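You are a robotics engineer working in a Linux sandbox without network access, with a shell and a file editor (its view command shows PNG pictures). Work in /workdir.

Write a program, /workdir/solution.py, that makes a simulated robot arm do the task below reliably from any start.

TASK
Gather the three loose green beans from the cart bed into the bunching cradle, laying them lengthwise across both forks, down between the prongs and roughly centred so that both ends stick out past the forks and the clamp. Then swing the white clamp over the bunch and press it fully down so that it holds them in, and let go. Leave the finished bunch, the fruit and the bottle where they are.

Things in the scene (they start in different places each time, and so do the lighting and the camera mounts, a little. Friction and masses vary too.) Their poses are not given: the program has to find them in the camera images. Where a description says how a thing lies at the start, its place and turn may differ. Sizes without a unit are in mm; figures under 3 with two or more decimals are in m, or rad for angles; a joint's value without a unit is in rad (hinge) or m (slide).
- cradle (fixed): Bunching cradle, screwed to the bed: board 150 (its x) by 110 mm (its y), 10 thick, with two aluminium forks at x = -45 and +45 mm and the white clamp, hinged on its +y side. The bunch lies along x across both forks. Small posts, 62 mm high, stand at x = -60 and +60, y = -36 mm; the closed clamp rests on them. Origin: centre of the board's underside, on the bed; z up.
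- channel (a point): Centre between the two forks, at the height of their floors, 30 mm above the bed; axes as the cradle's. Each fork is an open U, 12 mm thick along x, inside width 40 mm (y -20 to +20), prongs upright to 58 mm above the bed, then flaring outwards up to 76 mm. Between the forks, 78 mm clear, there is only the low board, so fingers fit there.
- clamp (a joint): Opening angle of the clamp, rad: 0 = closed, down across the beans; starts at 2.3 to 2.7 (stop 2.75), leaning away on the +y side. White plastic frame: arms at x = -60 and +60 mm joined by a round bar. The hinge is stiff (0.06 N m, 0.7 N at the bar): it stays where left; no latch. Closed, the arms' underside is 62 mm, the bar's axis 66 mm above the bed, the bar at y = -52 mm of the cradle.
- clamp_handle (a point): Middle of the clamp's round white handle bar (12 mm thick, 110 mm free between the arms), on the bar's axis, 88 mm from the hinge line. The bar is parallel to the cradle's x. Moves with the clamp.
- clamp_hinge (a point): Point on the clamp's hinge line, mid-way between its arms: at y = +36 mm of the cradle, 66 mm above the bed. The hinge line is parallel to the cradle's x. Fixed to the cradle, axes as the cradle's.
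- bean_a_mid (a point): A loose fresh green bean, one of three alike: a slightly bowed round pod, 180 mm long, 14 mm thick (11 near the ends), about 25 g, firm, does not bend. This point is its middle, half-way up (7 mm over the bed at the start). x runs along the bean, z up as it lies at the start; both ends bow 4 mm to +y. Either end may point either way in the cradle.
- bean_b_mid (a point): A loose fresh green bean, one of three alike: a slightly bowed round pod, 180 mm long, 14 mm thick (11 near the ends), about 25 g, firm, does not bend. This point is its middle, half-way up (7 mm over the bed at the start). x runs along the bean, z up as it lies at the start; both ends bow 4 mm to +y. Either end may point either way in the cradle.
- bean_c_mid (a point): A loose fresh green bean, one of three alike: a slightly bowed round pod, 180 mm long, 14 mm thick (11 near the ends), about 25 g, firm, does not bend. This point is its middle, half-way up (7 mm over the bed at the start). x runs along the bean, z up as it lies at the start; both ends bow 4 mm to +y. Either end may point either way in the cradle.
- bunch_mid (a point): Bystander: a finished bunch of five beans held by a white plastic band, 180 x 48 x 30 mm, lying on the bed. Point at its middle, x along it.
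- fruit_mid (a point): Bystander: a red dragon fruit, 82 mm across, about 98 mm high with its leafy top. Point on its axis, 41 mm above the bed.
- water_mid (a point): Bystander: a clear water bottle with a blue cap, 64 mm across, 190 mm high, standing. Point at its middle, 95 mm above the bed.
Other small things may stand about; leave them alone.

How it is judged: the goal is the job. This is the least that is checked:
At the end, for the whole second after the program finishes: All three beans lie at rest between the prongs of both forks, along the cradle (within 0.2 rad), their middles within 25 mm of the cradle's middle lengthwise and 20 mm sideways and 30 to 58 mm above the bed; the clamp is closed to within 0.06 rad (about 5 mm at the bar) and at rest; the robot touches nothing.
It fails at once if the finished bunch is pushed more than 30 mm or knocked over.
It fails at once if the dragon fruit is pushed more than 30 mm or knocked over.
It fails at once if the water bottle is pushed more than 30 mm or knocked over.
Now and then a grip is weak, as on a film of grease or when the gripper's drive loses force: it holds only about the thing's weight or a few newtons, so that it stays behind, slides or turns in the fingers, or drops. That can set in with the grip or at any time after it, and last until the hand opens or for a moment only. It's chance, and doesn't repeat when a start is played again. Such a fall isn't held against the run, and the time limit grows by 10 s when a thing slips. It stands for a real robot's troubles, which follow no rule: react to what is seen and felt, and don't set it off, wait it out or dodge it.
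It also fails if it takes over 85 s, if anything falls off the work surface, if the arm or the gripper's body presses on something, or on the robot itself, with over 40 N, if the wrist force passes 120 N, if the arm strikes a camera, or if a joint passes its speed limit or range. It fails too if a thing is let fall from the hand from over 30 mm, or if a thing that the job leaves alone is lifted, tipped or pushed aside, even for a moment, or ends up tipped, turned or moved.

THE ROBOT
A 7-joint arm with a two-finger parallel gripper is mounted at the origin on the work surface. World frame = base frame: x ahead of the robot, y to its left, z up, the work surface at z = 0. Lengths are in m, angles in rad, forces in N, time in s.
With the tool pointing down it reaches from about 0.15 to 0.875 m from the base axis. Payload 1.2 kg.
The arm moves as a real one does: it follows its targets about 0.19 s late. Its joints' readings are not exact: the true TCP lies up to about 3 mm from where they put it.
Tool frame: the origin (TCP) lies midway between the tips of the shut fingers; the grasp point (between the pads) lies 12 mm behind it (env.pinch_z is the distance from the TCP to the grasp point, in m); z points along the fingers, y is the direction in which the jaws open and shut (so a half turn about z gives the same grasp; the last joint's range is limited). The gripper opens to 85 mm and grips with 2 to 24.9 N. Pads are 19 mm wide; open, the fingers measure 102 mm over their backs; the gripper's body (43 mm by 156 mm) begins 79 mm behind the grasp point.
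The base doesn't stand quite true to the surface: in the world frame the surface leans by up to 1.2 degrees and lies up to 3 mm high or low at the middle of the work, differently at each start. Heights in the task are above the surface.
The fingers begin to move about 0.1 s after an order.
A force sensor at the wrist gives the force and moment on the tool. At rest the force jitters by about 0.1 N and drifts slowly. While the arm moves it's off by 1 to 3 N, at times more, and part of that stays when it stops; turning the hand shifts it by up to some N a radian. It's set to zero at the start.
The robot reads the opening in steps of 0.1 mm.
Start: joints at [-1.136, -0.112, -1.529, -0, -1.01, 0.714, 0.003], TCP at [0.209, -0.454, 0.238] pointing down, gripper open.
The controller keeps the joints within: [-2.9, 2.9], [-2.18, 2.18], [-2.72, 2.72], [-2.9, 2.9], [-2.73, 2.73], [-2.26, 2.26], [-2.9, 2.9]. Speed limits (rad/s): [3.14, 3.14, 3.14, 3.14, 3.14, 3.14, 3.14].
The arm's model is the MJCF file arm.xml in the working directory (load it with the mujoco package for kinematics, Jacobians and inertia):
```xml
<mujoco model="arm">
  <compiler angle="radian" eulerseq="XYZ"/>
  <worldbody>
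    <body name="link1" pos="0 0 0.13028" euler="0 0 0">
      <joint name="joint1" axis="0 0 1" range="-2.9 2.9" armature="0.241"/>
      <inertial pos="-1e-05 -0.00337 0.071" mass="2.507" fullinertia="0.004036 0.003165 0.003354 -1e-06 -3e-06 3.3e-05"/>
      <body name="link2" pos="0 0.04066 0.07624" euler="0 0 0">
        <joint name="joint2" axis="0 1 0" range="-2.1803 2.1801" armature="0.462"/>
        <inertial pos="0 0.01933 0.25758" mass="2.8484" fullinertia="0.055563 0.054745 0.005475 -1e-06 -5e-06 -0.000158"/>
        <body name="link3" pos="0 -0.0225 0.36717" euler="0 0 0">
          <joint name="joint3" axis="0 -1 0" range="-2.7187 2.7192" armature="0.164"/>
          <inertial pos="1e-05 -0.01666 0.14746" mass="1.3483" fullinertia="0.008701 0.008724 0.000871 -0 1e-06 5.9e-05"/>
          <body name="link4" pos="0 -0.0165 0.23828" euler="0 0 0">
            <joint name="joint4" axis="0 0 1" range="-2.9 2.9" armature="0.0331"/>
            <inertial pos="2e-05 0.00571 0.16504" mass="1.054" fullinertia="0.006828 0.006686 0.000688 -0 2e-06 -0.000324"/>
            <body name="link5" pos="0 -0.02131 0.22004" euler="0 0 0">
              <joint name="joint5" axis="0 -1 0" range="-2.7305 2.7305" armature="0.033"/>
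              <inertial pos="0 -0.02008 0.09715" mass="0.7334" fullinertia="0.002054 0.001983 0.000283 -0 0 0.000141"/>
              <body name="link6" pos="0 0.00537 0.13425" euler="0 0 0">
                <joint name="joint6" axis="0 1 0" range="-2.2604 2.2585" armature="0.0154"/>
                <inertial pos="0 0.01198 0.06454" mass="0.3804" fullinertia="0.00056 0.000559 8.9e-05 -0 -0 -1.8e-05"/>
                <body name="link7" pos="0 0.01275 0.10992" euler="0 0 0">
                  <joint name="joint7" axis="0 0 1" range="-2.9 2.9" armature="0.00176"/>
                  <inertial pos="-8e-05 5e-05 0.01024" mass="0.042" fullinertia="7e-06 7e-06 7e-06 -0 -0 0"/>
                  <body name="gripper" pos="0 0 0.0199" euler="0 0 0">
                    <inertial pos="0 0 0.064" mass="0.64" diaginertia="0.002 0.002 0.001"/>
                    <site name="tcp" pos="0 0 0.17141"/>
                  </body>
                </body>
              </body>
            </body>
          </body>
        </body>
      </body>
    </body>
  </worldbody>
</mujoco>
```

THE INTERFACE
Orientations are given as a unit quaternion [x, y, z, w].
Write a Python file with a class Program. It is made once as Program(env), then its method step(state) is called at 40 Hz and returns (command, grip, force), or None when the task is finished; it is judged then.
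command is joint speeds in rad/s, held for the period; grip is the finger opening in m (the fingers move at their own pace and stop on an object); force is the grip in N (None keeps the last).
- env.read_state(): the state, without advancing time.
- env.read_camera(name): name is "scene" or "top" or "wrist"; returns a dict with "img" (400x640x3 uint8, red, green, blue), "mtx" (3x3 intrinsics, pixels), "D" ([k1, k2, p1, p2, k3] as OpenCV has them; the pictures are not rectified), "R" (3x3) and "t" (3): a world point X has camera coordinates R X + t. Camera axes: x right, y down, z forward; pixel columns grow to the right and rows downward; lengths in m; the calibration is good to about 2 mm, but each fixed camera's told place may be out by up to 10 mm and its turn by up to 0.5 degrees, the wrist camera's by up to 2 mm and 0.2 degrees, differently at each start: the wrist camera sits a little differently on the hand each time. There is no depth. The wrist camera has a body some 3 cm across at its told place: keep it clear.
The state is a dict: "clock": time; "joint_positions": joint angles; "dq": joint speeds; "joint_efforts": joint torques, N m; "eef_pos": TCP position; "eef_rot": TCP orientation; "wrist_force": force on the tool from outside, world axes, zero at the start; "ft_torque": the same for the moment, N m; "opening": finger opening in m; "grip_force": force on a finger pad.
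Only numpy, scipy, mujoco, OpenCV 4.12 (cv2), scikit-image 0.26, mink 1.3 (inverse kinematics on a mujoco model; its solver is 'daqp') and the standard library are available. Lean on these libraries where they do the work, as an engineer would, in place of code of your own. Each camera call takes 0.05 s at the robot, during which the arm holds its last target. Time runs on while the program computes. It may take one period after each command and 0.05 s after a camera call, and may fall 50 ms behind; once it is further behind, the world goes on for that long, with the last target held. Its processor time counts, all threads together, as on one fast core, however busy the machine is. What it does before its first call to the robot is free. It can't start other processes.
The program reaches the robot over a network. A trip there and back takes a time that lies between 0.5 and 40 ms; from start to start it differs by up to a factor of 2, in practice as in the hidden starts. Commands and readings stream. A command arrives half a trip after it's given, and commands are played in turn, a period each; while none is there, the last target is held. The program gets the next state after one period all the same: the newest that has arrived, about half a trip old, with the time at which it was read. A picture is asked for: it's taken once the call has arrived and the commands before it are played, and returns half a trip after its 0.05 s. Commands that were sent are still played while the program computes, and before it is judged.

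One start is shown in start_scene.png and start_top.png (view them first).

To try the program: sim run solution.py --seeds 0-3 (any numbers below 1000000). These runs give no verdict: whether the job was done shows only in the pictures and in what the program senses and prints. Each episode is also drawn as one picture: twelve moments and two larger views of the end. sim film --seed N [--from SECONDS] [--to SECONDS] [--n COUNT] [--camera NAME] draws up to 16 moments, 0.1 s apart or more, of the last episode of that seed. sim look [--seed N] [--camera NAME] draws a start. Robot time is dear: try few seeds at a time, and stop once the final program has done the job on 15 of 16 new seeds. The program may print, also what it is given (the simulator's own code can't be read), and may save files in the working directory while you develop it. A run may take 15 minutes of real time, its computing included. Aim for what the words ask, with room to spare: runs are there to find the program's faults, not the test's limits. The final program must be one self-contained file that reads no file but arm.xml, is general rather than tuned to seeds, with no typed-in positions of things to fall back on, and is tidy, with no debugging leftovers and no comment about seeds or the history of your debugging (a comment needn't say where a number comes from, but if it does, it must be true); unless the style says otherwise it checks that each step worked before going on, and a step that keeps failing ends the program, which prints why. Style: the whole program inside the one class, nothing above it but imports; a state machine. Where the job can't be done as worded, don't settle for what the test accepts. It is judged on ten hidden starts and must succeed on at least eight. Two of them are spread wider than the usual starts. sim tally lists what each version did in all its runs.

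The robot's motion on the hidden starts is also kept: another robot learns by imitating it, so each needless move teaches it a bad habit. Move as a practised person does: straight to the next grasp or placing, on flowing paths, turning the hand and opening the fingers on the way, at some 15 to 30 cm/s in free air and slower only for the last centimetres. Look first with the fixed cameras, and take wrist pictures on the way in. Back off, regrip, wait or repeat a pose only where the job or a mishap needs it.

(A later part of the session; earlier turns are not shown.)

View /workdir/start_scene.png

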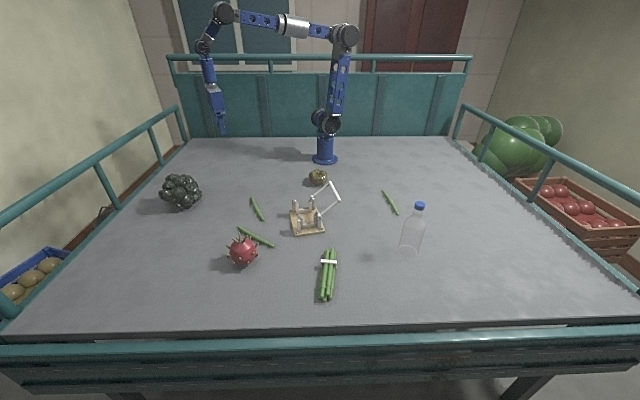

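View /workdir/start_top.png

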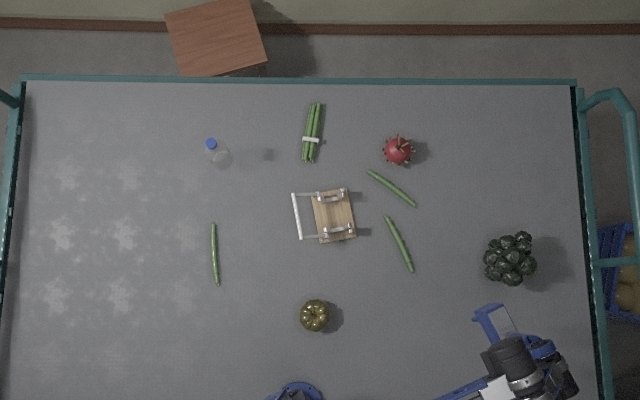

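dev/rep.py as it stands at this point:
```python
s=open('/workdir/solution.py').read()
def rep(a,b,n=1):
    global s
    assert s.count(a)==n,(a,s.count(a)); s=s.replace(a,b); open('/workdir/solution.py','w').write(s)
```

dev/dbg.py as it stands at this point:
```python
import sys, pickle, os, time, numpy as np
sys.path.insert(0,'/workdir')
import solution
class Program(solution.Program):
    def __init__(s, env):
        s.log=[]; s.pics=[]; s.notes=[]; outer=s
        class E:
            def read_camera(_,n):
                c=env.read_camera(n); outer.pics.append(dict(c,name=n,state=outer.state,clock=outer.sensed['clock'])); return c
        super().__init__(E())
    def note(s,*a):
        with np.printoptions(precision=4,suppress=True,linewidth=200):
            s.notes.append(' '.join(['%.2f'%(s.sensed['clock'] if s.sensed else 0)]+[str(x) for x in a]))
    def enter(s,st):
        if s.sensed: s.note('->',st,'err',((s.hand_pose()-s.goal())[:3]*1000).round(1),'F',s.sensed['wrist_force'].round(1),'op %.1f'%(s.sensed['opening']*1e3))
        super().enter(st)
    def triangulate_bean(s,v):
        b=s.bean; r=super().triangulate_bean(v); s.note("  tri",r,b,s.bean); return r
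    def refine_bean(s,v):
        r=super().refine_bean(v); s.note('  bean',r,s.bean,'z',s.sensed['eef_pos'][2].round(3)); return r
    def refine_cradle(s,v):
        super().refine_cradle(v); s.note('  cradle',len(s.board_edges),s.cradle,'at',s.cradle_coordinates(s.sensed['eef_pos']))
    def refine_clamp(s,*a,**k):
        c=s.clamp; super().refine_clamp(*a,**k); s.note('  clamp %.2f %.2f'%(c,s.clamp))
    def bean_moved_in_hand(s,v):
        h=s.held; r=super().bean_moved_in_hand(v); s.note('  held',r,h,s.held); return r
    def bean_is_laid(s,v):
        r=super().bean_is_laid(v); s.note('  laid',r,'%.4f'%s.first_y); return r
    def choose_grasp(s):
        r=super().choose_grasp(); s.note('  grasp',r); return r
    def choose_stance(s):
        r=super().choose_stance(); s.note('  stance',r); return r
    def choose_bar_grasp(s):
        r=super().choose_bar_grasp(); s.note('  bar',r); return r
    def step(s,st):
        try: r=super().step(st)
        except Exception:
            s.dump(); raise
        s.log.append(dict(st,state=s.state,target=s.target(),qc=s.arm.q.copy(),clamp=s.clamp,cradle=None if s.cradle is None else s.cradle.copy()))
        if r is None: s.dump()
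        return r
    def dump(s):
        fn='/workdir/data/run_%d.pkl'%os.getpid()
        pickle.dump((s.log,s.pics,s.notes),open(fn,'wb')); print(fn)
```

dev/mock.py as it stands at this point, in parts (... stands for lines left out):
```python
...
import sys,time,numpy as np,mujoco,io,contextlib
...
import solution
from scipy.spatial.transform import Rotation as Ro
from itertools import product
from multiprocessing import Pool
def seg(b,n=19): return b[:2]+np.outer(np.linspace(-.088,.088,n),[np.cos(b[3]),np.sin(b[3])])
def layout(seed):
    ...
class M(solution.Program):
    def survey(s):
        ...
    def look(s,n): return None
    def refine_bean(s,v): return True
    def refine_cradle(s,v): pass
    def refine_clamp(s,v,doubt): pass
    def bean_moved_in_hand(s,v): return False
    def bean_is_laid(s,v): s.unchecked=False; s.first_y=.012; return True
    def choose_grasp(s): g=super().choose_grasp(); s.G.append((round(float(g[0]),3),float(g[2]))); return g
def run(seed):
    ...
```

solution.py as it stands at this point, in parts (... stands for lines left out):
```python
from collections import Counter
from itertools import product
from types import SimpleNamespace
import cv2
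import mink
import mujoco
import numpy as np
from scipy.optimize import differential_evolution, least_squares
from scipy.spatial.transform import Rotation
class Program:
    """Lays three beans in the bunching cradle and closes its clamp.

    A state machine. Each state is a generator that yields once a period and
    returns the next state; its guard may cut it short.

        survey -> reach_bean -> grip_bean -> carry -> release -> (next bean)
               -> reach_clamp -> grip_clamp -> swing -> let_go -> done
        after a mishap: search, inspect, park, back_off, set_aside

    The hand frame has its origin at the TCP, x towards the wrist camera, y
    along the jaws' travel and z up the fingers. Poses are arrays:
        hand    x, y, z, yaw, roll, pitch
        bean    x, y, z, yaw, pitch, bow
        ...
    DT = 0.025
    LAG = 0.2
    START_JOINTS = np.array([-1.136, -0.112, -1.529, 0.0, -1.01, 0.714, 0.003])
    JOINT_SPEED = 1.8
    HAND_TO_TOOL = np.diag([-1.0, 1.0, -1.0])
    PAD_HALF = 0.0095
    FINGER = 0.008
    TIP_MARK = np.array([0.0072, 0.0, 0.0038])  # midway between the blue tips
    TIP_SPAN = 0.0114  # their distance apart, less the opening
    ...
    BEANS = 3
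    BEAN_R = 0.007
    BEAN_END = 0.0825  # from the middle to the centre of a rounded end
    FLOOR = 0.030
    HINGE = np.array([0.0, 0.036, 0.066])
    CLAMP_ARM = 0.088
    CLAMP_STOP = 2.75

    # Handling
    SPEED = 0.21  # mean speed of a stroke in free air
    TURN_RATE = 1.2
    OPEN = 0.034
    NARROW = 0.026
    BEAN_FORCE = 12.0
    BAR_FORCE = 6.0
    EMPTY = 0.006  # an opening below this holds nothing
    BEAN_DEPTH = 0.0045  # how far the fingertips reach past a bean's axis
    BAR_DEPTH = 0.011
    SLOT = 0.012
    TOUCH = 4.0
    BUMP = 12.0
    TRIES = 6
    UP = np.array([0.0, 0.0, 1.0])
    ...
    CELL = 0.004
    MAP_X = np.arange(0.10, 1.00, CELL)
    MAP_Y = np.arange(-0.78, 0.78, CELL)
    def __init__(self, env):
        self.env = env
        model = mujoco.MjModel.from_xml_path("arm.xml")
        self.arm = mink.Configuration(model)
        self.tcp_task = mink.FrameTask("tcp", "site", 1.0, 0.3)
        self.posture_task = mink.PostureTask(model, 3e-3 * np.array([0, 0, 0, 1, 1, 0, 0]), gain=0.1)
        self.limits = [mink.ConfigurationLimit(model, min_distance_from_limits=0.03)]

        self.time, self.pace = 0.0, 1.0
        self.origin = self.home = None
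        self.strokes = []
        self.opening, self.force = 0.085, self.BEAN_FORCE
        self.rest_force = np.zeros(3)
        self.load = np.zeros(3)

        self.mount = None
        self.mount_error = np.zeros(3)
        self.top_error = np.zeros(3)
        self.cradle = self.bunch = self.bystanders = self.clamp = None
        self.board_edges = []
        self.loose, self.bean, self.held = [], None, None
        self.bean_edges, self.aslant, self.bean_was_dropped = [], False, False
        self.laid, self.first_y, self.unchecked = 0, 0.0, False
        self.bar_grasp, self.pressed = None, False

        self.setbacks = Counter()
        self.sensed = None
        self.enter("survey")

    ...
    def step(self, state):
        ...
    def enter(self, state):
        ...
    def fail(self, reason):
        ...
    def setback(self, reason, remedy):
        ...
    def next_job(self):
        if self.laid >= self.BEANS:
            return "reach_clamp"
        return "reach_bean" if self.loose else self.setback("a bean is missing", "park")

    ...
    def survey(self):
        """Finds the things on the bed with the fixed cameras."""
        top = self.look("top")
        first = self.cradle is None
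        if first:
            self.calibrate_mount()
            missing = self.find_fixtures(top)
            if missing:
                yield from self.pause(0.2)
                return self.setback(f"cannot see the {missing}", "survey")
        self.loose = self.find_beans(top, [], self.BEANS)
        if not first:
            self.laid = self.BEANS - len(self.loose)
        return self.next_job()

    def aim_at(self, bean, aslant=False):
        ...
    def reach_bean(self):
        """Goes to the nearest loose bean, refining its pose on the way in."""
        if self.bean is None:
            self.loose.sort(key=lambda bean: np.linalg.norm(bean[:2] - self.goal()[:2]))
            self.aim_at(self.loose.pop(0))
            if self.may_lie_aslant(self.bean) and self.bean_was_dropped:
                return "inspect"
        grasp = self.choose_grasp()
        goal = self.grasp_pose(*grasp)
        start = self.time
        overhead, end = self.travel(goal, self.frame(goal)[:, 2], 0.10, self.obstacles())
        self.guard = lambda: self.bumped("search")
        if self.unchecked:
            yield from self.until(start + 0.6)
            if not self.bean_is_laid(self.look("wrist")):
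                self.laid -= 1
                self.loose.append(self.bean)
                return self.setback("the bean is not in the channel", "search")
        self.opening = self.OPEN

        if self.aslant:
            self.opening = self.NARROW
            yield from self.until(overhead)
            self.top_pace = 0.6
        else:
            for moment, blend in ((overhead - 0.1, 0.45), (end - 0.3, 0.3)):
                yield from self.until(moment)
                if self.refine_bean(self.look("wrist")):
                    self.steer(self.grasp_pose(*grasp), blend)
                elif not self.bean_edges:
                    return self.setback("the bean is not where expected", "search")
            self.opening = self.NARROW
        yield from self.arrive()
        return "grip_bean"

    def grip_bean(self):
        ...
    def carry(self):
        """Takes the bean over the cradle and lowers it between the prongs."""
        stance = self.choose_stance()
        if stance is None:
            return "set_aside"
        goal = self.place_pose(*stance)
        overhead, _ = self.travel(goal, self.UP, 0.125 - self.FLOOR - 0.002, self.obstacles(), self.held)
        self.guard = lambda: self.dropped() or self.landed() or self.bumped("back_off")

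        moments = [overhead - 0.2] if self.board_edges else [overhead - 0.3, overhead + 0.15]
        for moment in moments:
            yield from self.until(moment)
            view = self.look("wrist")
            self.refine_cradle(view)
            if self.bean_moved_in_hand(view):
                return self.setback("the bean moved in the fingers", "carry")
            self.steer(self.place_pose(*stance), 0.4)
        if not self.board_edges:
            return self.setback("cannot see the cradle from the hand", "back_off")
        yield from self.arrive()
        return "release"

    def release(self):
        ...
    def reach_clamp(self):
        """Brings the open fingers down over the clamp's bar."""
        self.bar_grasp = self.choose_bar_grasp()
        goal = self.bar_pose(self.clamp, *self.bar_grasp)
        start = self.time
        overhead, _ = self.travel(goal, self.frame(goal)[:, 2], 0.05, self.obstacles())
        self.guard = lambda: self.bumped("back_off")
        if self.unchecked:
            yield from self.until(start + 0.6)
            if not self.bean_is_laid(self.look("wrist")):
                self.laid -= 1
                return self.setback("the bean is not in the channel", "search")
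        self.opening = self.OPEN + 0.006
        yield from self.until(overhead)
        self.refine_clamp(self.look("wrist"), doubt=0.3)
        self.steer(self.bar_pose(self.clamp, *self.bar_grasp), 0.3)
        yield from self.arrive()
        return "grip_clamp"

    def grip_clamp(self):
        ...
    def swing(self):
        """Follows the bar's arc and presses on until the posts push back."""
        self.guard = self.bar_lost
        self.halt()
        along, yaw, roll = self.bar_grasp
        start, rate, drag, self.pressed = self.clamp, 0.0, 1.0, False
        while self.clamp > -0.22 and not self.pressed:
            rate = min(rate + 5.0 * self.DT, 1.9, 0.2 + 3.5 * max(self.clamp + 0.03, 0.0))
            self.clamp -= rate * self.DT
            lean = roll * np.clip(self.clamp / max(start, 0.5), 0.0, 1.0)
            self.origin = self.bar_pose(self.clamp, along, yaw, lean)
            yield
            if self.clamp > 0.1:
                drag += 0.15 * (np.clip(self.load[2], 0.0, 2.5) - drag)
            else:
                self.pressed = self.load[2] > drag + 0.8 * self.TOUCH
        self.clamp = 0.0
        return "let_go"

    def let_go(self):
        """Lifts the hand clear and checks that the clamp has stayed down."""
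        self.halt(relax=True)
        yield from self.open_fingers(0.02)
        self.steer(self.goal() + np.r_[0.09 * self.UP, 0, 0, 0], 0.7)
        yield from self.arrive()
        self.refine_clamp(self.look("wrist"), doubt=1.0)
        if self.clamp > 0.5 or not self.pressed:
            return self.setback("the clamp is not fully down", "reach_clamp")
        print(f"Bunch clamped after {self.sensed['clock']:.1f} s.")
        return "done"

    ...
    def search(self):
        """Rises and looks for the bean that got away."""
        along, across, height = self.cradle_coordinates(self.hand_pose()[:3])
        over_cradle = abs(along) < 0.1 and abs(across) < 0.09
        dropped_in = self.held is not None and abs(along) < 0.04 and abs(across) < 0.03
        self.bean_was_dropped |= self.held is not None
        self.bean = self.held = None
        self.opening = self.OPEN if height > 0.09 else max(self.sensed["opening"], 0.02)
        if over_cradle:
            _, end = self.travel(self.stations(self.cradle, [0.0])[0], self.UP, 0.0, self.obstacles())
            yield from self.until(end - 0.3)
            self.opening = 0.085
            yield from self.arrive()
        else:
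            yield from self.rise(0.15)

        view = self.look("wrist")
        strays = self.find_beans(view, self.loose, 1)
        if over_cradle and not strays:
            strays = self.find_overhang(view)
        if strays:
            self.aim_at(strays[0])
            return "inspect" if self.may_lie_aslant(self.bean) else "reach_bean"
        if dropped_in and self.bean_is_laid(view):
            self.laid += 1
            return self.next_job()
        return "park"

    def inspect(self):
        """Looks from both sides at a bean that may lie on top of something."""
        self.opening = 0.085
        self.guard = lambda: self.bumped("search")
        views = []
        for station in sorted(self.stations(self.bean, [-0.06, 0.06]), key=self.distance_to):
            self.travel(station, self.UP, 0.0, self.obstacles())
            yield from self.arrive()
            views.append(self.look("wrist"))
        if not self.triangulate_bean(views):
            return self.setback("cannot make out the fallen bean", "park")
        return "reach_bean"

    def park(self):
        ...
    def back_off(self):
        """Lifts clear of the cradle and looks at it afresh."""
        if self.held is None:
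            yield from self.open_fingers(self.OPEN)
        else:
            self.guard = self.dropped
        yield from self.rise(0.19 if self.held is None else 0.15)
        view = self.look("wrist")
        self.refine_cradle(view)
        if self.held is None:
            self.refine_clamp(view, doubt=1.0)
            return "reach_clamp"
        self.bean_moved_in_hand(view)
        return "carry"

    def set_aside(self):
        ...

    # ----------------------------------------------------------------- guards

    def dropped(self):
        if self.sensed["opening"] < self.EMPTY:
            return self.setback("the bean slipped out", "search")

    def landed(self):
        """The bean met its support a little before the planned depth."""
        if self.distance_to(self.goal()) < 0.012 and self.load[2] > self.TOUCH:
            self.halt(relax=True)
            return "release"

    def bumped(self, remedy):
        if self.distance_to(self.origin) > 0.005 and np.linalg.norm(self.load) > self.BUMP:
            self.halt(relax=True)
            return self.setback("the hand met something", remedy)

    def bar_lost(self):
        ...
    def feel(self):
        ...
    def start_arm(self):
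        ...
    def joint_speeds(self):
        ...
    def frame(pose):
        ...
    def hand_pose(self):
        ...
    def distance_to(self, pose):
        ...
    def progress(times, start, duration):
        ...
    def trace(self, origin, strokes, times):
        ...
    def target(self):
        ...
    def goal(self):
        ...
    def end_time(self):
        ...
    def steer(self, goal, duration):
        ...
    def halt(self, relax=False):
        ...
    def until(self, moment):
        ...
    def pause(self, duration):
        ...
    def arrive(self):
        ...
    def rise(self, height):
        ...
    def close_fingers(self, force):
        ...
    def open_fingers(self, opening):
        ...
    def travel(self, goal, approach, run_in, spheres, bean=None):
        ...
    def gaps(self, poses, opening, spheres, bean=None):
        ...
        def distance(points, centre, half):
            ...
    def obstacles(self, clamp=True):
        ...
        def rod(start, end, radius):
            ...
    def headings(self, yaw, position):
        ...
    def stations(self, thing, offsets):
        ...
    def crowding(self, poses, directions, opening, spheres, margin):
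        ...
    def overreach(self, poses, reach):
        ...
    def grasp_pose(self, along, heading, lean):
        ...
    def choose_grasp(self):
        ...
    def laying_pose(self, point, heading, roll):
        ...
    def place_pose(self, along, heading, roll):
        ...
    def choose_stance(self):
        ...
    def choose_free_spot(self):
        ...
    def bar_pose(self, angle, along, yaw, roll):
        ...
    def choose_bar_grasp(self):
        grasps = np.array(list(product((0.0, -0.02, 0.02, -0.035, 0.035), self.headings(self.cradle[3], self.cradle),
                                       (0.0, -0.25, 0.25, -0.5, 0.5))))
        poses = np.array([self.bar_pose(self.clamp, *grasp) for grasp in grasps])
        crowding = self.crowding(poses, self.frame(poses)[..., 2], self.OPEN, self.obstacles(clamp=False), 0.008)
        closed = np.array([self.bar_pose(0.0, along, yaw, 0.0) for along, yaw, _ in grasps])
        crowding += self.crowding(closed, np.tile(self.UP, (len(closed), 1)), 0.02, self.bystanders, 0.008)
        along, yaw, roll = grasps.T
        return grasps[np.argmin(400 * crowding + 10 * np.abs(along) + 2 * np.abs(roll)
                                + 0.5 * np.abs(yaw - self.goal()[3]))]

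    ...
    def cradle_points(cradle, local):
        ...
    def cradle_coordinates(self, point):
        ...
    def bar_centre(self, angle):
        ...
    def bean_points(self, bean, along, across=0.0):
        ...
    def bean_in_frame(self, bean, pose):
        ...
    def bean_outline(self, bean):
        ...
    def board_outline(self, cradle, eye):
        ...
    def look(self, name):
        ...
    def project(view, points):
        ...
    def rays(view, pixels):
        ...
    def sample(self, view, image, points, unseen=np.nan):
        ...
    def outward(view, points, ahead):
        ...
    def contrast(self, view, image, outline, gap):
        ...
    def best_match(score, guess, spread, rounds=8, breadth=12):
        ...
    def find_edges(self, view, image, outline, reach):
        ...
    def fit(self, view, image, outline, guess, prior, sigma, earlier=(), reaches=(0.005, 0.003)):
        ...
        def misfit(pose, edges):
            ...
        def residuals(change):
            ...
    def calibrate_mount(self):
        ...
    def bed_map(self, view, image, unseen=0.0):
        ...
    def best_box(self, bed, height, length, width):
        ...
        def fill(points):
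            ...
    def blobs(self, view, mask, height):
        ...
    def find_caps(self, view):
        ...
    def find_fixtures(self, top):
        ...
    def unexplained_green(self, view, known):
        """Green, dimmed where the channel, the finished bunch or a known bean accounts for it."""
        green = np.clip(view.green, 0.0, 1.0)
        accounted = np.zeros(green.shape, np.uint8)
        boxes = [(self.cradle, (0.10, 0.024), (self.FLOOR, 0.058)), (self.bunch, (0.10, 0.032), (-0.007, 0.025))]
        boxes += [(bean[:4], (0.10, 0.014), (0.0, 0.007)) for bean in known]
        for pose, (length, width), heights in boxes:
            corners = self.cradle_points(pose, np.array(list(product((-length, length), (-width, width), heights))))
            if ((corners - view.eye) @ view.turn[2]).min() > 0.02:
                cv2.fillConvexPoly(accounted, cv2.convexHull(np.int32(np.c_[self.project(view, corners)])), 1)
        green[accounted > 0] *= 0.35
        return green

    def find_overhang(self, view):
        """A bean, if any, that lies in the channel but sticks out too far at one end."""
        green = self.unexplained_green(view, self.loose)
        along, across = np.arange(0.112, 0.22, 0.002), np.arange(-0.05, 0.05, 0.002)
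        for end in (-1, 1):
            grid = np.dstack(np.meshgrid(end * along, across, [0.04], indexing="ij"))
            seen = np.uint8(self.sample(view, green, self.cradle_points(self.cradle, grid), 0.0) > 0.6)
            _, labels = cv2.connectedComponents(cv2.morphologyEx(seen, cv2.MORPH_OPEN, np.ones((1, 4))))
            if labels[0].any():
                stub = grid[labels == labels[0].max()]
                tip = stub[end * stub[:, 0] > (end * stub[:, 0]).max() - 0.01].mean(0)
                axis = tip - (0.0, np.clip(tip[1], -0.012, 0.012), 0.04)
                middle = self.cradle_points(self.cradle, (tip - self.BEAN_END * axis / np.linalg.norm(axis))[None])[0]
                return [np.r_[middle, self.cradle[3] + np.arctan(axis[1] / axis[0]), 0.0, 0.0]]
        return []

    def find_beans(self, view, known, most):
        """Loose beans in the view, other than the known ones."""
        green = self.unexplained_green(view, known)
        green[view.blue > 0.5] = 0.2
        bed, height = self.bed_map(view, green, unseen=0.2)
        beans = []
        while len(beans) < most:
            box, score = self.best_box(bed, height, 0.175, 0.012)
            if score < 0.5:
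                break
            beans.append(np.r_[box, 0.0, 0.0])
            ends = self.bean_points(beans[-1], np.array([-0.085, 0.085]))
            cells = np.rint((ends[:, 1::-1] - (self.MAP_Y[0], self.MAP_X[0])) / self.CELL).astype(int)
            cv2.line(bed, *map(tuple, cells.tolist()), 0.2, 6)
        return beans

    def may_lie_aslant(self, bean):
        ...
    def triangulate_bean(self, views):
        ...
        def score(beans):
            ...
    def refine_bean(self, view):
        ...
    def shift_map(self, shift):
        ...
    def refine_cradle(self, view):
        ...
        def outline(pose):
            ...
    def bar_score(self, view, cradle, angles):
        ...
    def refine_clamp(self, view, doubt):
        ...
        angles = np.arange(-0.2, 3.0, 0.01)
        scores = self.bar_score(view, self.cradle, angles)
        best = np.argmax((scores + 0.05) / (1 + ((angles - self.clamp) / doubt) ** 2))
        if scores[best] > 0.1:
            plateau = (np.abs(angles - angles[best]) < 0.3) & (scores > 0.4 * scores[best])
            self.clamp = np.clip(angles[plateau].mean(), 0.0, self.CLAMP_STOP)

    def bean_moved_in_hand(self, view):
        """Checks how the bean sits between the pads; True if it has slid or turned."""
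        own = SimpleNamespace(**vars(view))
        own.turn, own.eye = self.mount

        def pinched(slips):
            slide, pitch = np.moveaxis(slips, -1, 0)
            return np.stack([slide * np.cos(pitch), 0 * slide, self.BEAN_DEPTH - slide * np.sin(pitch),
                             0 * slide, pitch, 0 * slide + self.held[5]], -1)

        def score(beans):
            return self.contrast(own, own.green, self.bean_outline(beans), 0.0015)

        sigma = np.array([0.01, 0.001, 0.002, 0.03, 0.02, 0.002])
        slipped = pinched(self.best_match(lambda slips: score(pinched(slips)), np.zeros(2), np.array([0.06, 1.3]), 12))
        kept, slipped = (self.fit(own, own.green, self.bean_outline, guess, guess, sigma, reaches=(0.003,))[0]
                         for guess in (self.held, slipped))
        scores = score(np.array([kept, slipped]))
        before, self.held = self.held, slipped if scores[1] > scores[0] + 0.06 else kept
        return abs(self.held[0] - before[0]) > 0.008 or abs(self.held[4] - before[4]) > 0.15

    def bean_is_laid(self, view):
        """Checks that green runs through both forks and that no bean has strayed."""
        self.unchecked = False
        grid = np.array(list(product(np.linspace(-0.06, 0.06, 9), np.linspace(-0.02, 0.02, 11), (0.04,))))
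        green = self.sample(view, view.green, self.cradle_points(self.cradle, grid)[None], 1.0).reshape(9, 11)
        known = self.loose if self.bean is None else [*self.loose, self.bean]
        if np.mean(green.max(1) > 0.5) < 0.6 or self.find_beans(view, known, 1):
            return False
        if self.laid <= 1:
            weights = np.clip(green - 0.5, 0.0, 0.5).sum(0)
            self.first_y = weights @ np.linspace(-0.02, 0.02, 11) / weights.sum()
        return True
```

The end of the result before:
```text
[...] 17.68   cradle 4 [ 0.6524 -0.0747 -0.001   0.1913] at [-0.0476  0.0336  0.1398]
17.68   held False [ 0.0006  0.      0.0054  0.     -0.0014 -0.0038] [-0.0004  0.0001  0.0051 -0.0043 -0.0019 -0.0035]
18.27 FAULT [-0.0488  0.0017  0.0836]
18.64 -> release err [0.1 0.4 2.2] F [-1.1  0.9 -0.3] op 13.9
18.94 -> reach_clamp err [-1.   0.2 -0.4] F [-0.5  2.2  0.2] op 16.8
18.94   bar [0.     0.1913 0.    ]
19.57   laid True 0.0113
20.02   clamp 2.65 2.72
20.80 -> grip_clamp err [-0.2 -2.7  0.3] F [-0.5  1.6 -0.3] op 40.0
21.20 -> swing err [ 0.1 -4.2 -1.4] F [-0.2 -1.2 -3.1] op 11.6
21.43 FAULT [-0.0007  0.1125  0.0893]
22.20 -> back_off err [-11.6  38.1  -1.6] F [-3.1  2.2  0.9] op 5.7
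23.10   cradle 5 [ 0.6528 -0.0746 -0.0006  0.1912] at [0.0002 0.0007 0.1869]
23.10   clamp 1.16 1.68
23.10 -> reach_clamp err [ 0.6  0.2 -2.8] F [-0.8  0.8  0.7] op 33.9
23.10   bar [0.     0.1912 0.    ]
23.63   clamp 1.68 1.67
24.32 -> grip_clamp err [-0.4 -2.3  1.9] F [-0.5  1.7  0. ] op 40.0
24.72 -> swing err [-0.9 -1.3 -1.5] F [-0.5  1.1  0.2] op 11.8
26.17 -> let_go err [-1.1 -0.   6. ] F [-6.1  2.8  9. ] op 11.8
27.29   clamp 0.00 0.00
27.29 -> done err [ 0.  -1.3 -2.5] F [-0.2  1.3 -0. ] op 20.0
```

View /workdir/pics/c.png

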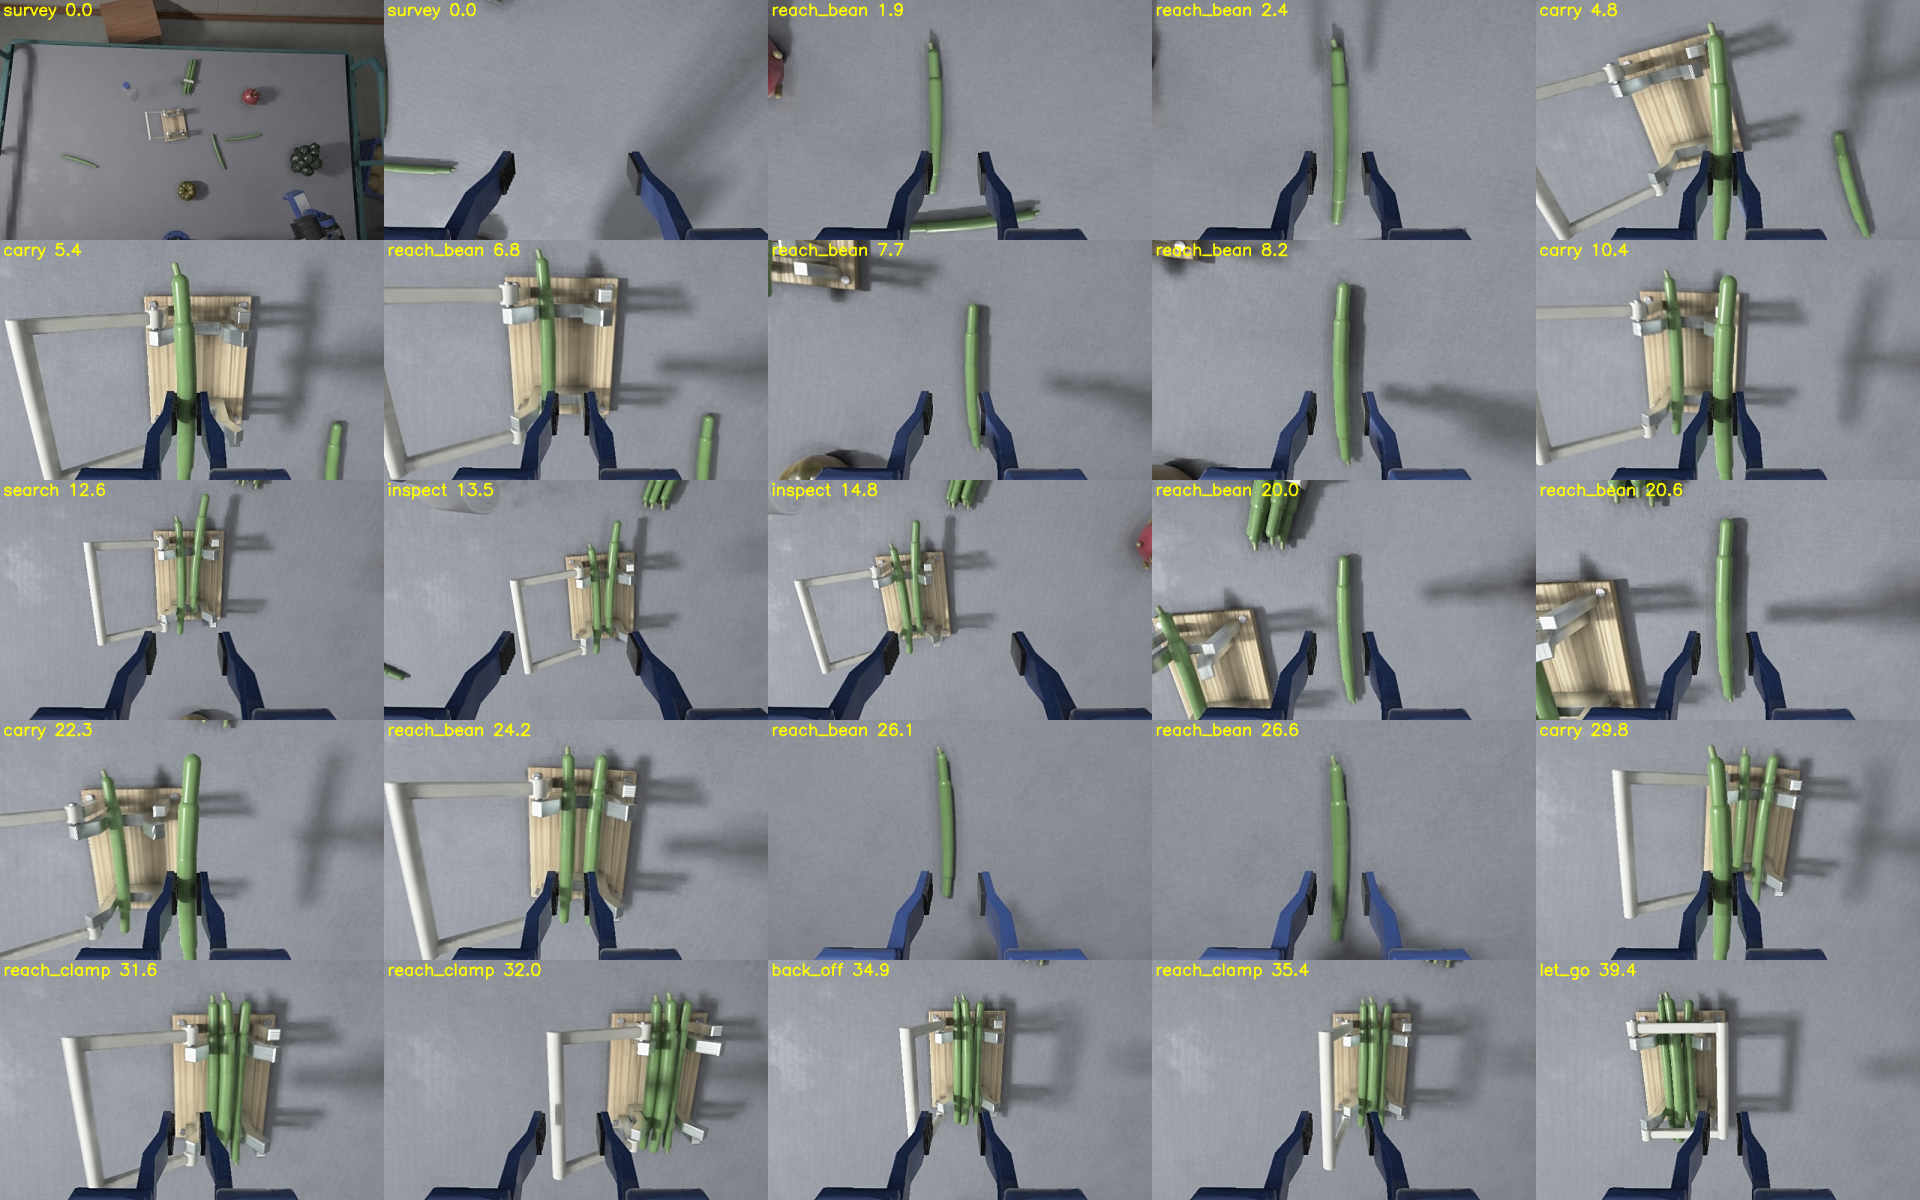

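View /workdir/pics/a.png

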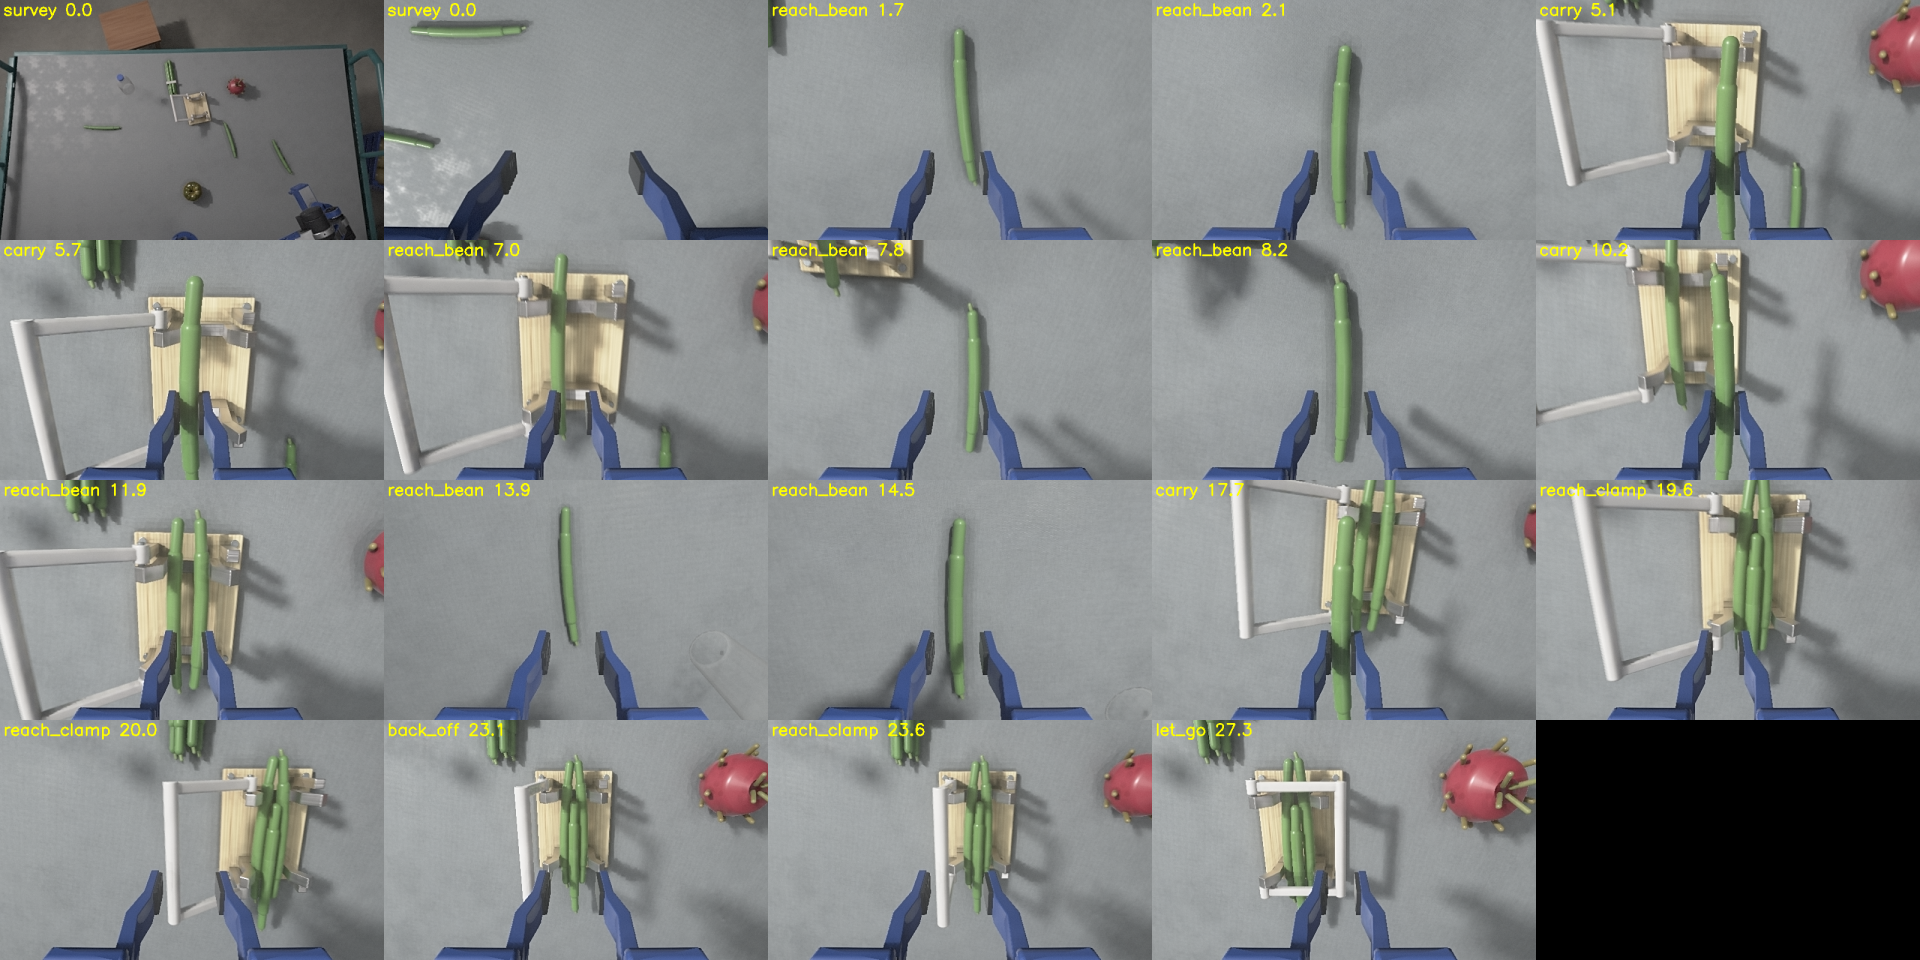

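```bash
cd /workdir; python - <<'E'
import sys; sys.path.insert(0,'dev')
from rep import rep
import rep as R
def between(a,b): s=R.s; i=s.index(a); return s[i:s.index(b,i)] if b else s[i:]
rep(between('    def bean_is_laid',None),'''    def bean_is_laid(self, view):
        """Checks that green runs along the channel and that no bean strays from it or sticks out."""
        self.unchecked = False
        across = np.linspace(-0.02, 0.02, 11)
        grid = self.cradle_points(self.cradle, np.dstack(np.meshgrid(np.linspace(-0.07, 0.07, 15), across, [0.04])))
        green = self.sample(view, view.green, grid, 0.0)
        hidden = self.sample(view, view.blue, grid, 1.0) > 0.5
        known = self.loose if self.bean is None else [*self.loose, self.bean]
        filled = np.mean(((green > 0.5) | hidden).any(0)) > 0.6
        if not filled or self.find_beans(view, known, 1) or self.find_overhang(view, known):
            return False
        weights = np.clip(green - 0.5, 0.0, 0.5).sum(1)
        if self.laid <= 1 and weights.any():
            self.first_y = np.average(across, weights=weights)
        return True
''')
rep("def find_overhang(self, view):","def find_overhang(self, view, known):")
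rep('''        green = self.unexplained_green(view, self.loose)
        along, across''','''        green = self.unexplained_green(view, known)
        along, across''')
rep("self.find_overhang(view)\n","self.find_overhang(view, self.loose)\n")
rep("np.ones((1, 4))","np.ones((2, 4))")
rep("(self.bunch, (0.10, 0.032)","(self.bunch, (0.106, 0.035)")
rep("abs(along) < 0.1 and abs(across) < 0.09","abs(along) < 0.1 and abs(across) < 0.13")
rep("self.laid, self.first_y, self.unchecked = 0, 0.0, False","self.laid, self.first_y, self.unchecked = 0, self.SLOT, False")
rep(between('''        start = self.time
        overhead, _ = self.travel(goal, self.frame(goal)[:, 2], 0.05''','        self.steer(self.bar_pose'),'''        start = self.time
        overhead, _ = self.travel(goal, self.frame(goal)[:, 2], 0.05, self.obstacles())
        self.guard = lambda: self.bumped("back_off")
        yield from self.until(min(start + 0.55, overhead))
        self.opening = self.BAR_OPEN
        yield from self.until(overhead)
        view = self.look("wrist")
        if self.unchecked and not self.bean_is_laid(view):
            self.laid -= 1
            return self.setback("the bean is not in the channel", "search")
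        self.refine_clamp(view, doubt=0.3)
''')
rep("    NARROW = 0.026\n","    NARROW = 0.026\n    BAR_OPEN = 0.040\n")
rep("self.frame(poses)[..., 2], self.OPEN, self.obstacles(clamp=False), 0.008)","self.frame(poses)[..., 2], self.BAR_OPEN, self.obstacles(clamp=False), 0.008)")
rep('''            if self.may_lie_aslant(self.bean) and self.bean_was_dropped:
                return "inspect"
''','')
rep("self.bean_edges, self.aslant, self.bean_was_dropped = [], False, False","self.bean_edges, self.aslant = [], False")
rep("        self.bean_was_dropped |= self.held is not None\n","")
rep('''        self.loose = self.find_beans(top, [], self.BEANS)
        if not first:
            self.laid = self.BEANS - len(self.loose)
        return self.next_job()
''','''        beans = self.find_beans(top, [], self.BEANS)
        if not first:
            self.laid = self.BEANS - len(beans)
            for index, bean in enumerate(beans):
                self.loose = beans[:index] + beans[index + 1:]
                if self.may_lie_aslant(bean):
                    self.aim_at(bean)
                    return "inspect"
        self.bean, self.loose = None, beans
        return self.next_job()
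''')
rep('''        self.guard = lambda: self.bumped("search")
        if self.unchecked''','''        self.guard = lambda: self.landed(0.007, "grip_bean") or self.bumped("search")
        if self.unchecked''')
rep("self.landed() or",'self.landed(0.012, "release") or')
rep('''    def landed(self):
        """The bean met its support a little before the planned depth."""
        if self.distance_to(self.goal()) < 0.012 and self.load[2] > self.TOUCH:
            self.halt(relax=True)
            return "release"
''','''    def landed(self, within, following):
        """The hand has touched down a little before the planned depth."""
        near = self.time > self.end_time() - 0.5 and self.distance_to(self.goal()) < within
        if near and self.load[2] > self.TOUCH:
            self.halt(relax=True)
            return following
''')
rep('''        start, rate, drag, self.pressed = self.clamp, 0.0, 1.0, False
        while self.clamp > -0.22 and not self.pressed:
''','''        start, rate, drag, resisted = self.clamp, 0.0, 1.0, 0
        # The bar rolls up the pads as it turns, so the hand may have to go on past zero.
        while self.clamp > -0.25 and resisted < 2:
''')
rep('''                self.pressed = self.load[2] > drag + 0.8 * self.TOUCH
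        self.clamp = 0.0
''','''                resisted = resisted + 1 if self.load[2] > drag + 0.75 * self.TOUCH else 0
        self.clamp, self.pressed = 0.0, resisted >= 2
''')
rep("self.clamp > 0.5 or not","self.clamp > 0.3 or not")
rep('''            if self.bean_moved_in_hand(view):
                return self.setback("the bean moved in the fingers", "carry")
''','''            before = self.held
            if not self.refine_hold(view):
                return self.setback("the bean slipped out", "search")
            if abs(self.held[0] - before[0]) > 0.008 or abs(self.held[4] - before[4]) > 0.15:
                return self.setback("the bean moved in the fingers", "carry")
''')
rep('''        self.bean_moved_in_hand(view)
        return "carry"
''','''        return "carry" if self.refine_hold(view) else self.setback("the bean slipped out", "search")
''')
rep('''    def bean_moved_in_hand(self, view):
        """Checks how the bean sits between the pads; True if it has slid or turned."""''','''    def refine_hold(self, view):
        """Updates how the bean sits between the pads; False if it is neither seen nor felt."""''')
rep(between('        before, self.held = self.held, slipped','    def bean_is_laid'),'''        self.held = slipped if scores[1] > scores[0] + 0.06 else kept
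        return scores.max() > 0.1 or self.sensed["grip_force"] > 1.0

''')
E
sed -i 's/bean_moved_in_hand/refine_hold/g' dev/dbg.py; sed -i 's/def bean_moved_in_hand(s,v): return False/def refine_hold(s,v): return True/' dev/mock.py
cat > dev/replay.py <<'E'
import pickle,sys,glob,time,numpy as np,cv2
sys.path.insert(0,'.')
from solution import Program
np.set_printoptions(precision=3,suppress=True,linewidth=220)
for f in sorted(glob.glob('data/run_*')):
    log,pics,notes=pickle.load(open(f,'rb')); d={}
    class E:
        def read_camera(s,n): return d[n]
    p=Program(E()); d['top'],d['wrist']=pics[:2]; p.step(log[0]); p.shift_map(log[-1]['cradle'][:3]-p.cradle[:3]); p.cradle=log[-1]['cradle']
    out=[]
    for c in pics:
        if c['state'] in('reach_clamp','search') and c['clock']>9:
            d['wrist']=c; v=p.look('wrist'); t=time.process_time(); r=p.bean_is_laid(v); out.append((c['state'][:7],round(c['clock']),r,len(p.find_overhang(v,p.loose)),round(time.process_time()-t,3)))
    print(f,out)
E
python dev/replay.py
for i in $(seq 124 163); do sim look --seed $i --camera top; done >> /tmp/l.txt; cat > dev/looks.py <<'E'
import pickle,sys,numpy as np,cv2
sys.path.insert(0,'.')
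from solution import Program
d=pickle.load(open('data/s0.pkl','rb')); ims=[]
for k,l in enumerate(open('/tmp/l.txt')):
    d['top']['img']=cv2.imread(l.split()[-1])[...,::-1].copy(); calls=[]
    class E:
        def read_camera(s,n): calls.append(n); return d[n]
    class P(Program):
        S=[]
        def best_box(s,*a): r=super().best_box(*a); s.S.append(round(float(r[1]),2)); return r
        def choose_grasp(s): s.g=super().choose_grasp(); return s.g
    p=P(E()); p.step(d['st']); v=p.look('top')
    print(100+k,p.state,p.S,'yaw %.2f'%p.cradle[3],'clamp %.2f'%p.clamp,len(p.bystanders),'scene' in calls,'red %.0f blue %.1f'%(np.sort(v.red[90:250,200:500].ravel())[-200],v.blue[90:250,100:300].max()))
E
python dev/looks.py
```

```text
data/run_13838.pkl [('search', 19, True, 0, 0.009), ('search', 26, False, 0, 0.006), ('search', 29, False, 0, 0.006)]
data/run_13839.pkl [('search', 16, True, 0, 0.008), ('search', 23, False, 0, 0.006), ('search', 25, False, 0, 0.007), ('reach_c', 29, True, 0, 0.009), ('reach_c', 30, True, 0, 0.009)]
data/run_20172.pkl [('search', 19, True, 0, 0.008), ('search', 25, True, 0, 0.009), ('reach_c', 26, True, 0, 0.009)]
data/run_20173.pkl [('search', 16, True, 0, 0.008), ('search', 23, False, 0, 0.007), ('search', 33, False, 0, 0.007), ('reach_c', 38, True, 0, 0.008), ('reach_c', 38, True, 0, 0.008)]
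data/run_25898.pkl [('reach_c', 20, True, 0, 0.007), ('reach_c', 20, True, 0, 0.009), ('reach_c', 24, False, 1, 0.007)]
data/run_25900.pkl [('search', 13, False, 1, 0.008), ('reach_c', 32, True, 0, 0.007), ('reach_c', 32, True, 0, 0.007), ('reach_c', 35, True, 0, 0.007)]
data/run_5184.pkl [('reach_c', 19, True, 0, 0.007), ('reach_c', 19, True, 0, 0.007)]
data/run_6386.pkl [('reach_c', 20, True, 0, 0.008), ('reach_c', 20, True, 0, 0.007)]
data/run_6388.pkl [('reach_c', 27, True, 0, 0.009), ('reach_c', 28, True, 0, 0.008)]
data/run_6389.pkl [('reach_c', 20, True, 0, 0.008), ('reach_c', 21, True, 0, 0.007)]
data/run_6390.pkl [('reach_c', 23, True, 0, 0.007), ('reach_c', 23, True, 0, 0.007)]
100 reach_bean [0.74, 0.73, 0.8, 0.8, 0.74] yaw -0.31 clamp 2.67 26 False red 21 blue 3.2
101 reach_bean [0.79, 0.81, 0.86, 0.85, 0.84] yaw 0.06 clamp 2.49 25 False red 24 blue 3.9
102 reach_bean [0.76, 0.77, 0.83, 0.82, 0.81] yaw -0.12 clamp 2.53 26 False red 23 blue 3.5
103 reach_bean [0.78, 0.75, 0.86, 0.86, 0.83] yaw 0.28 clamp 2.75 25 False red 23 blue 3.5
104 reach_bean [0.8, 0.76, 0.86, 0.85, 0.8] yaw -0.25 clamp 2.45 25 False red 22 blue 3.4
105 reach_bean [0.79, 0.79, 0.84, 0.82, 0.77] yaw -0.00 clamp 2.49 26 False red 24 blue 3.7
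106 reach_bean [0.8, 0.78, 0.88, 0.86, 0.84] yaw -0.00 clamp 2.71 27 False red 20 blue 2.5
107 reach_bean [0.79, 0.78, 0.84, 0.84, 0.77] yaw 0.17 clamp 2.47 26 False red 23 blue 3.6
108 reach_bean [0.8, 0.81, 0.89, 0.86, 0.84] yaw -0.15 clamp 2.39 25 False red 22 blue 3.5
109 reach_bean [0.81, 0.76, 0.85, 0.81, 0.77] yaw -0.16 clamp 2.49 25 False red 21 blue 3.1
110 reach_bean [0.8, 0.72, 0.83, 0.81, 0.77] yaw 0.02 clamp 2.41 26 False red 24 blue 4.1
111 reach_bean [0.81, 0.78, 0.84, 0.81, 0.81] yaw 0.11 clamp 2.59 26 False red 23 blue 3.5
112 reach_bean [0.75, 0.78, 0.84, 0.81, 0.81] yaw -0.35 clamp 2.37 26 False red 25 blue 3.5
113 reach_bean [0.81, 0.77, 0.85, 0.84, 0.81] yaw 0.08 clamp 2.49 26 False red 20 blue 3.1
114 reach_bean [0.75, 0.74, 0.87, 0.87, 0.83] yaw 0.13 clamp 2.63 25 False red 20 blue 3.6
115 reach_bean [0.78, 0.75, 0.85, 0.79, 0.78] yaw 0.17 clamp 2.35 27 False red 22 blue 3.6
116 reach_bean [0.81, 0.69, 0.85, 0.77, 0.68] yaw 0.35 clamp 2.53 25 False red 17 blue 2.6
117 reach_bean [0.8, 0.76, 0.85, 0.81, 0.8] yaw -0.08 clamp 2.51 29 False red 24 blue 3.8
118 reach_bean [0.8, 0.77, 0.86, 0.84, 0.81] yaw -0.18 clamp 2.61 26 False red 22 blue 3.4
119 reach_bean [0.79, 0.72, 0.86, 0.79, 0.79] yaw -0.25 clamp 2.73 26 False red 22 blue 3.2
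120 reach_bean [0.79, 0.79, 0.87, 0.83, 0.83] yaw 0.11 clamp 2.51 26 False red 22 blue 3.7
121 reach_bean [0.74, 0.74, 0.79, 0.74, 0.74] yaw 0.06 clamp 2.57 26 False red 22 blue 3.4
122 reach_bean [0.79, 0.76, 0.82, 0.78, 0.77] yaw -0.19 clamp 2.59 26 False red 18 blue 3.5
123 reach_bean [0.8, 0.79, 0.87, 0.85, 0.82] yaw -0.23 clamp 2.33 25 False red 21 blue 3.1
124 reach_bean [0.81, 0.74, 0.88, 0.87, 0.82] yaw 0.19 clamp 2.63 26 False red 22 blue 2.7
125 reach_bean [0.77, 0.71, 0.76, 0.75, 0.74] yaw -0.20 clamp 2.35 26 False red 19 blue 3.7
126 reach_bean [0.76, 0.83, 0.91, 0.86, 0.85] yaw 0.34 clamp 2.33 26 False red 23 blue 3.5
127 reach_bean [0.78, 0.73, 0.82, 0.8, 0.76] yaw 0.28 clamp 2.37 26 False red 21 blue 2.6
128 reach_bean [0.79, 0.75, 0.82, 0.78, 0.77] yaw -0.05 clamp 2.29 26 False red 25 blue 3.6
129 reach_bean [0.77, 0.8, 0.86, 0.81, 0.81] yaw 0.30 clamp 2.67 26 False red 23 blue 3.5
130 reach_bean [0.8, 0.77, 0.86, 0.85, 0.82] yaw -0.09 clamp 2.55 26 False red 23 blue 3.2
131 reach_bean [0.79, 0.77, 0.88, 0.87, 0.84] yaw -0.25 clamp 2.37 26 False red 22 blue 3.6
132 reach_bean [0.77, 0.75, 0.83, 0.81, 0.79] yaw 0.29 clamp 2.65 27 False red 23 blue 3.0
133 reach_bean [0.78, 0.72, 0.86, 0.84, 0.83] yaw 0.06 clamp 2.57 27 False red 22 blue 3.6
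134 reach_bean [0.79, 0.72, 0.86, 0.84, 0.76] yaw 0.21 clamp 2.39 26 False red 22 blue 3.9
135 reach_bean [0.75, 0.73, 0.85, 0.82, 0.67] yaw 0.36 clamp 2.37 26 False red 19 blue 3.3
136 reach_bean [0.75, 0.78, 0.89, 0.89, 0.87] yaw -0.12 clamp 2.63 26 False red 23 blue 3.9
137 reach_bean [0.8, 0.76, 0.86, 0.85, 0.84] yaw 0.09 clamp 2.47 26 False red 20 blue 2.3
138 reach_bean [0.74, 0.67, 0.78, 0.76, 0.68] yaw 0.32 clamp 2.69 30 False red 20 blue 3.2
139 reach_bean [0.78, 0.76, 0.85, 0.84, 0.79] yaw -0.33 clamp 2.61 24 False red 21 blue 3.3
140 reach_bean [0.77, 0.77, 0.84, 0.83, 0.79] yaw -0.19 clamp 2.51 26 False red 20 blue 2.9
141 reach_bean [0.78, 0.77, 0.83, 0.79, 0.73] yaw -0.24 clamp 2.63 26 False red 22 blue 3.5
142 reach_bean [0.69, 0.7, 0.78, 0.75, 0.75] yaw 0.36 clamp 2.71 26 False red 19 blue 3.1
143 reach_bean [0.77, 0.73, 0.81, 0.79, 0.74] yaw 0.12 clamp 2.67 26 False red 22 blue 3.2
144 reach_bean [0.76, 0.66, 0.73, 0.72, 0.68] yaw -0.28 clamp 2.41 25 False red 20 blue 2.7
145 reach_bean [0.79, 0.77, 0.88, 0.87, 0.86] yaw -0.17 clamp 2.73 26 False red 23 blue 3.1
146 reach_bean [0.73, 0.71, 0.77, 0.74, 0.73] yaw -0.10 clamp 2.63 26 False red 21 blue 3.1
147 reach_bean [0.76, 0.76, 0.83, 0.81, 0.78] yaw 0.03 clamp 2.59 26 False red 20 blue 2.9
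148 reach_bean [0.81, 0.74, 0.85, 0.77, 0.76] yaw 0.12 clamp 2.45 26 False red 22 blue 3.7
149 reach_bean [0.72, 0.7, 0.8, 0.75, 0.73] yaw 0.16 clamp 2.47 26 False red 21 blue 2.2
150 reach_bean [0.77, 0.77, 0.88, 0.86, 0.85] yaw -0.13 clamp 2.65 26 False red 22 blue 3.6
151 reach_bean [0.77, 0.79, 0.87, 0.83, 0.78] yaw 0.10 clamp 2.43 26 False red 20 blue 3.0
152 reach_bean [0.78, 0.79, 0.88, 0.87, 0.86] yaw 0.05 clamp 2.51 26 False red 22 blue 3.4
153 reach_bean [0.79, 0.68, 0.73, 0.7, 0.64] yaw 0.24 clamp 2.39 26 False red 19 blue 2.3
154 reach_bean [0.78, 0.78, 0.85, 0.82, 0.81] yaw -0.21 clamp 2.67 26 False red 23 blue 3.4
155 reach_bean [0.8, 0.76, 0.84, 0.84, 0.82] yaw 0.08 clamp 2.41 27 False red 24 blue 3.0
156 reach_bean [0.75, 0.74, 0.81, 0.78, 0.7] yaw -0.27 clamp 2.39 26 False red 22 blue 3.2
157 reach_bean [0.79, 0.82, 0.9, 0.83, 0.82] yaw -0.23 clamp 2.37 26 False red 26 blue 3.8
158 reach_bean [0.77, 0.67, 0.75, 0.72, 0.7] yaw 0.06 clamp 2.61 27 False red 20 blue 2.7
159 reach_bean [0.77, 0.75, 0.83, 0.79, 0.79] yaw -0.15 clamp 2.73 26 False red 22 blue 3.5
160 reach_bean [0.74, 0.7, 0.82, 0.75, 0.75] yaw 0.08 clamp 2.55 25 False red 22 blue 3.7
161 reach_bean [0.79, 0.77, 0.85, 0.83, 0.77] yaw -0.16 clamp 2.53 26 False red 24 blue 3.8
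162 reach_bean [0.76, 0.76, 0.86, 0.83, 0.8] yaw 0.20 clamp 2.31 25 False red 21 blue 3.6
163 reach_bean [0.79, 0.79, 0.86, 0.82, 0.8] yaw 0.23 clamp 2.41 26 False red 22 blue 3.8
```

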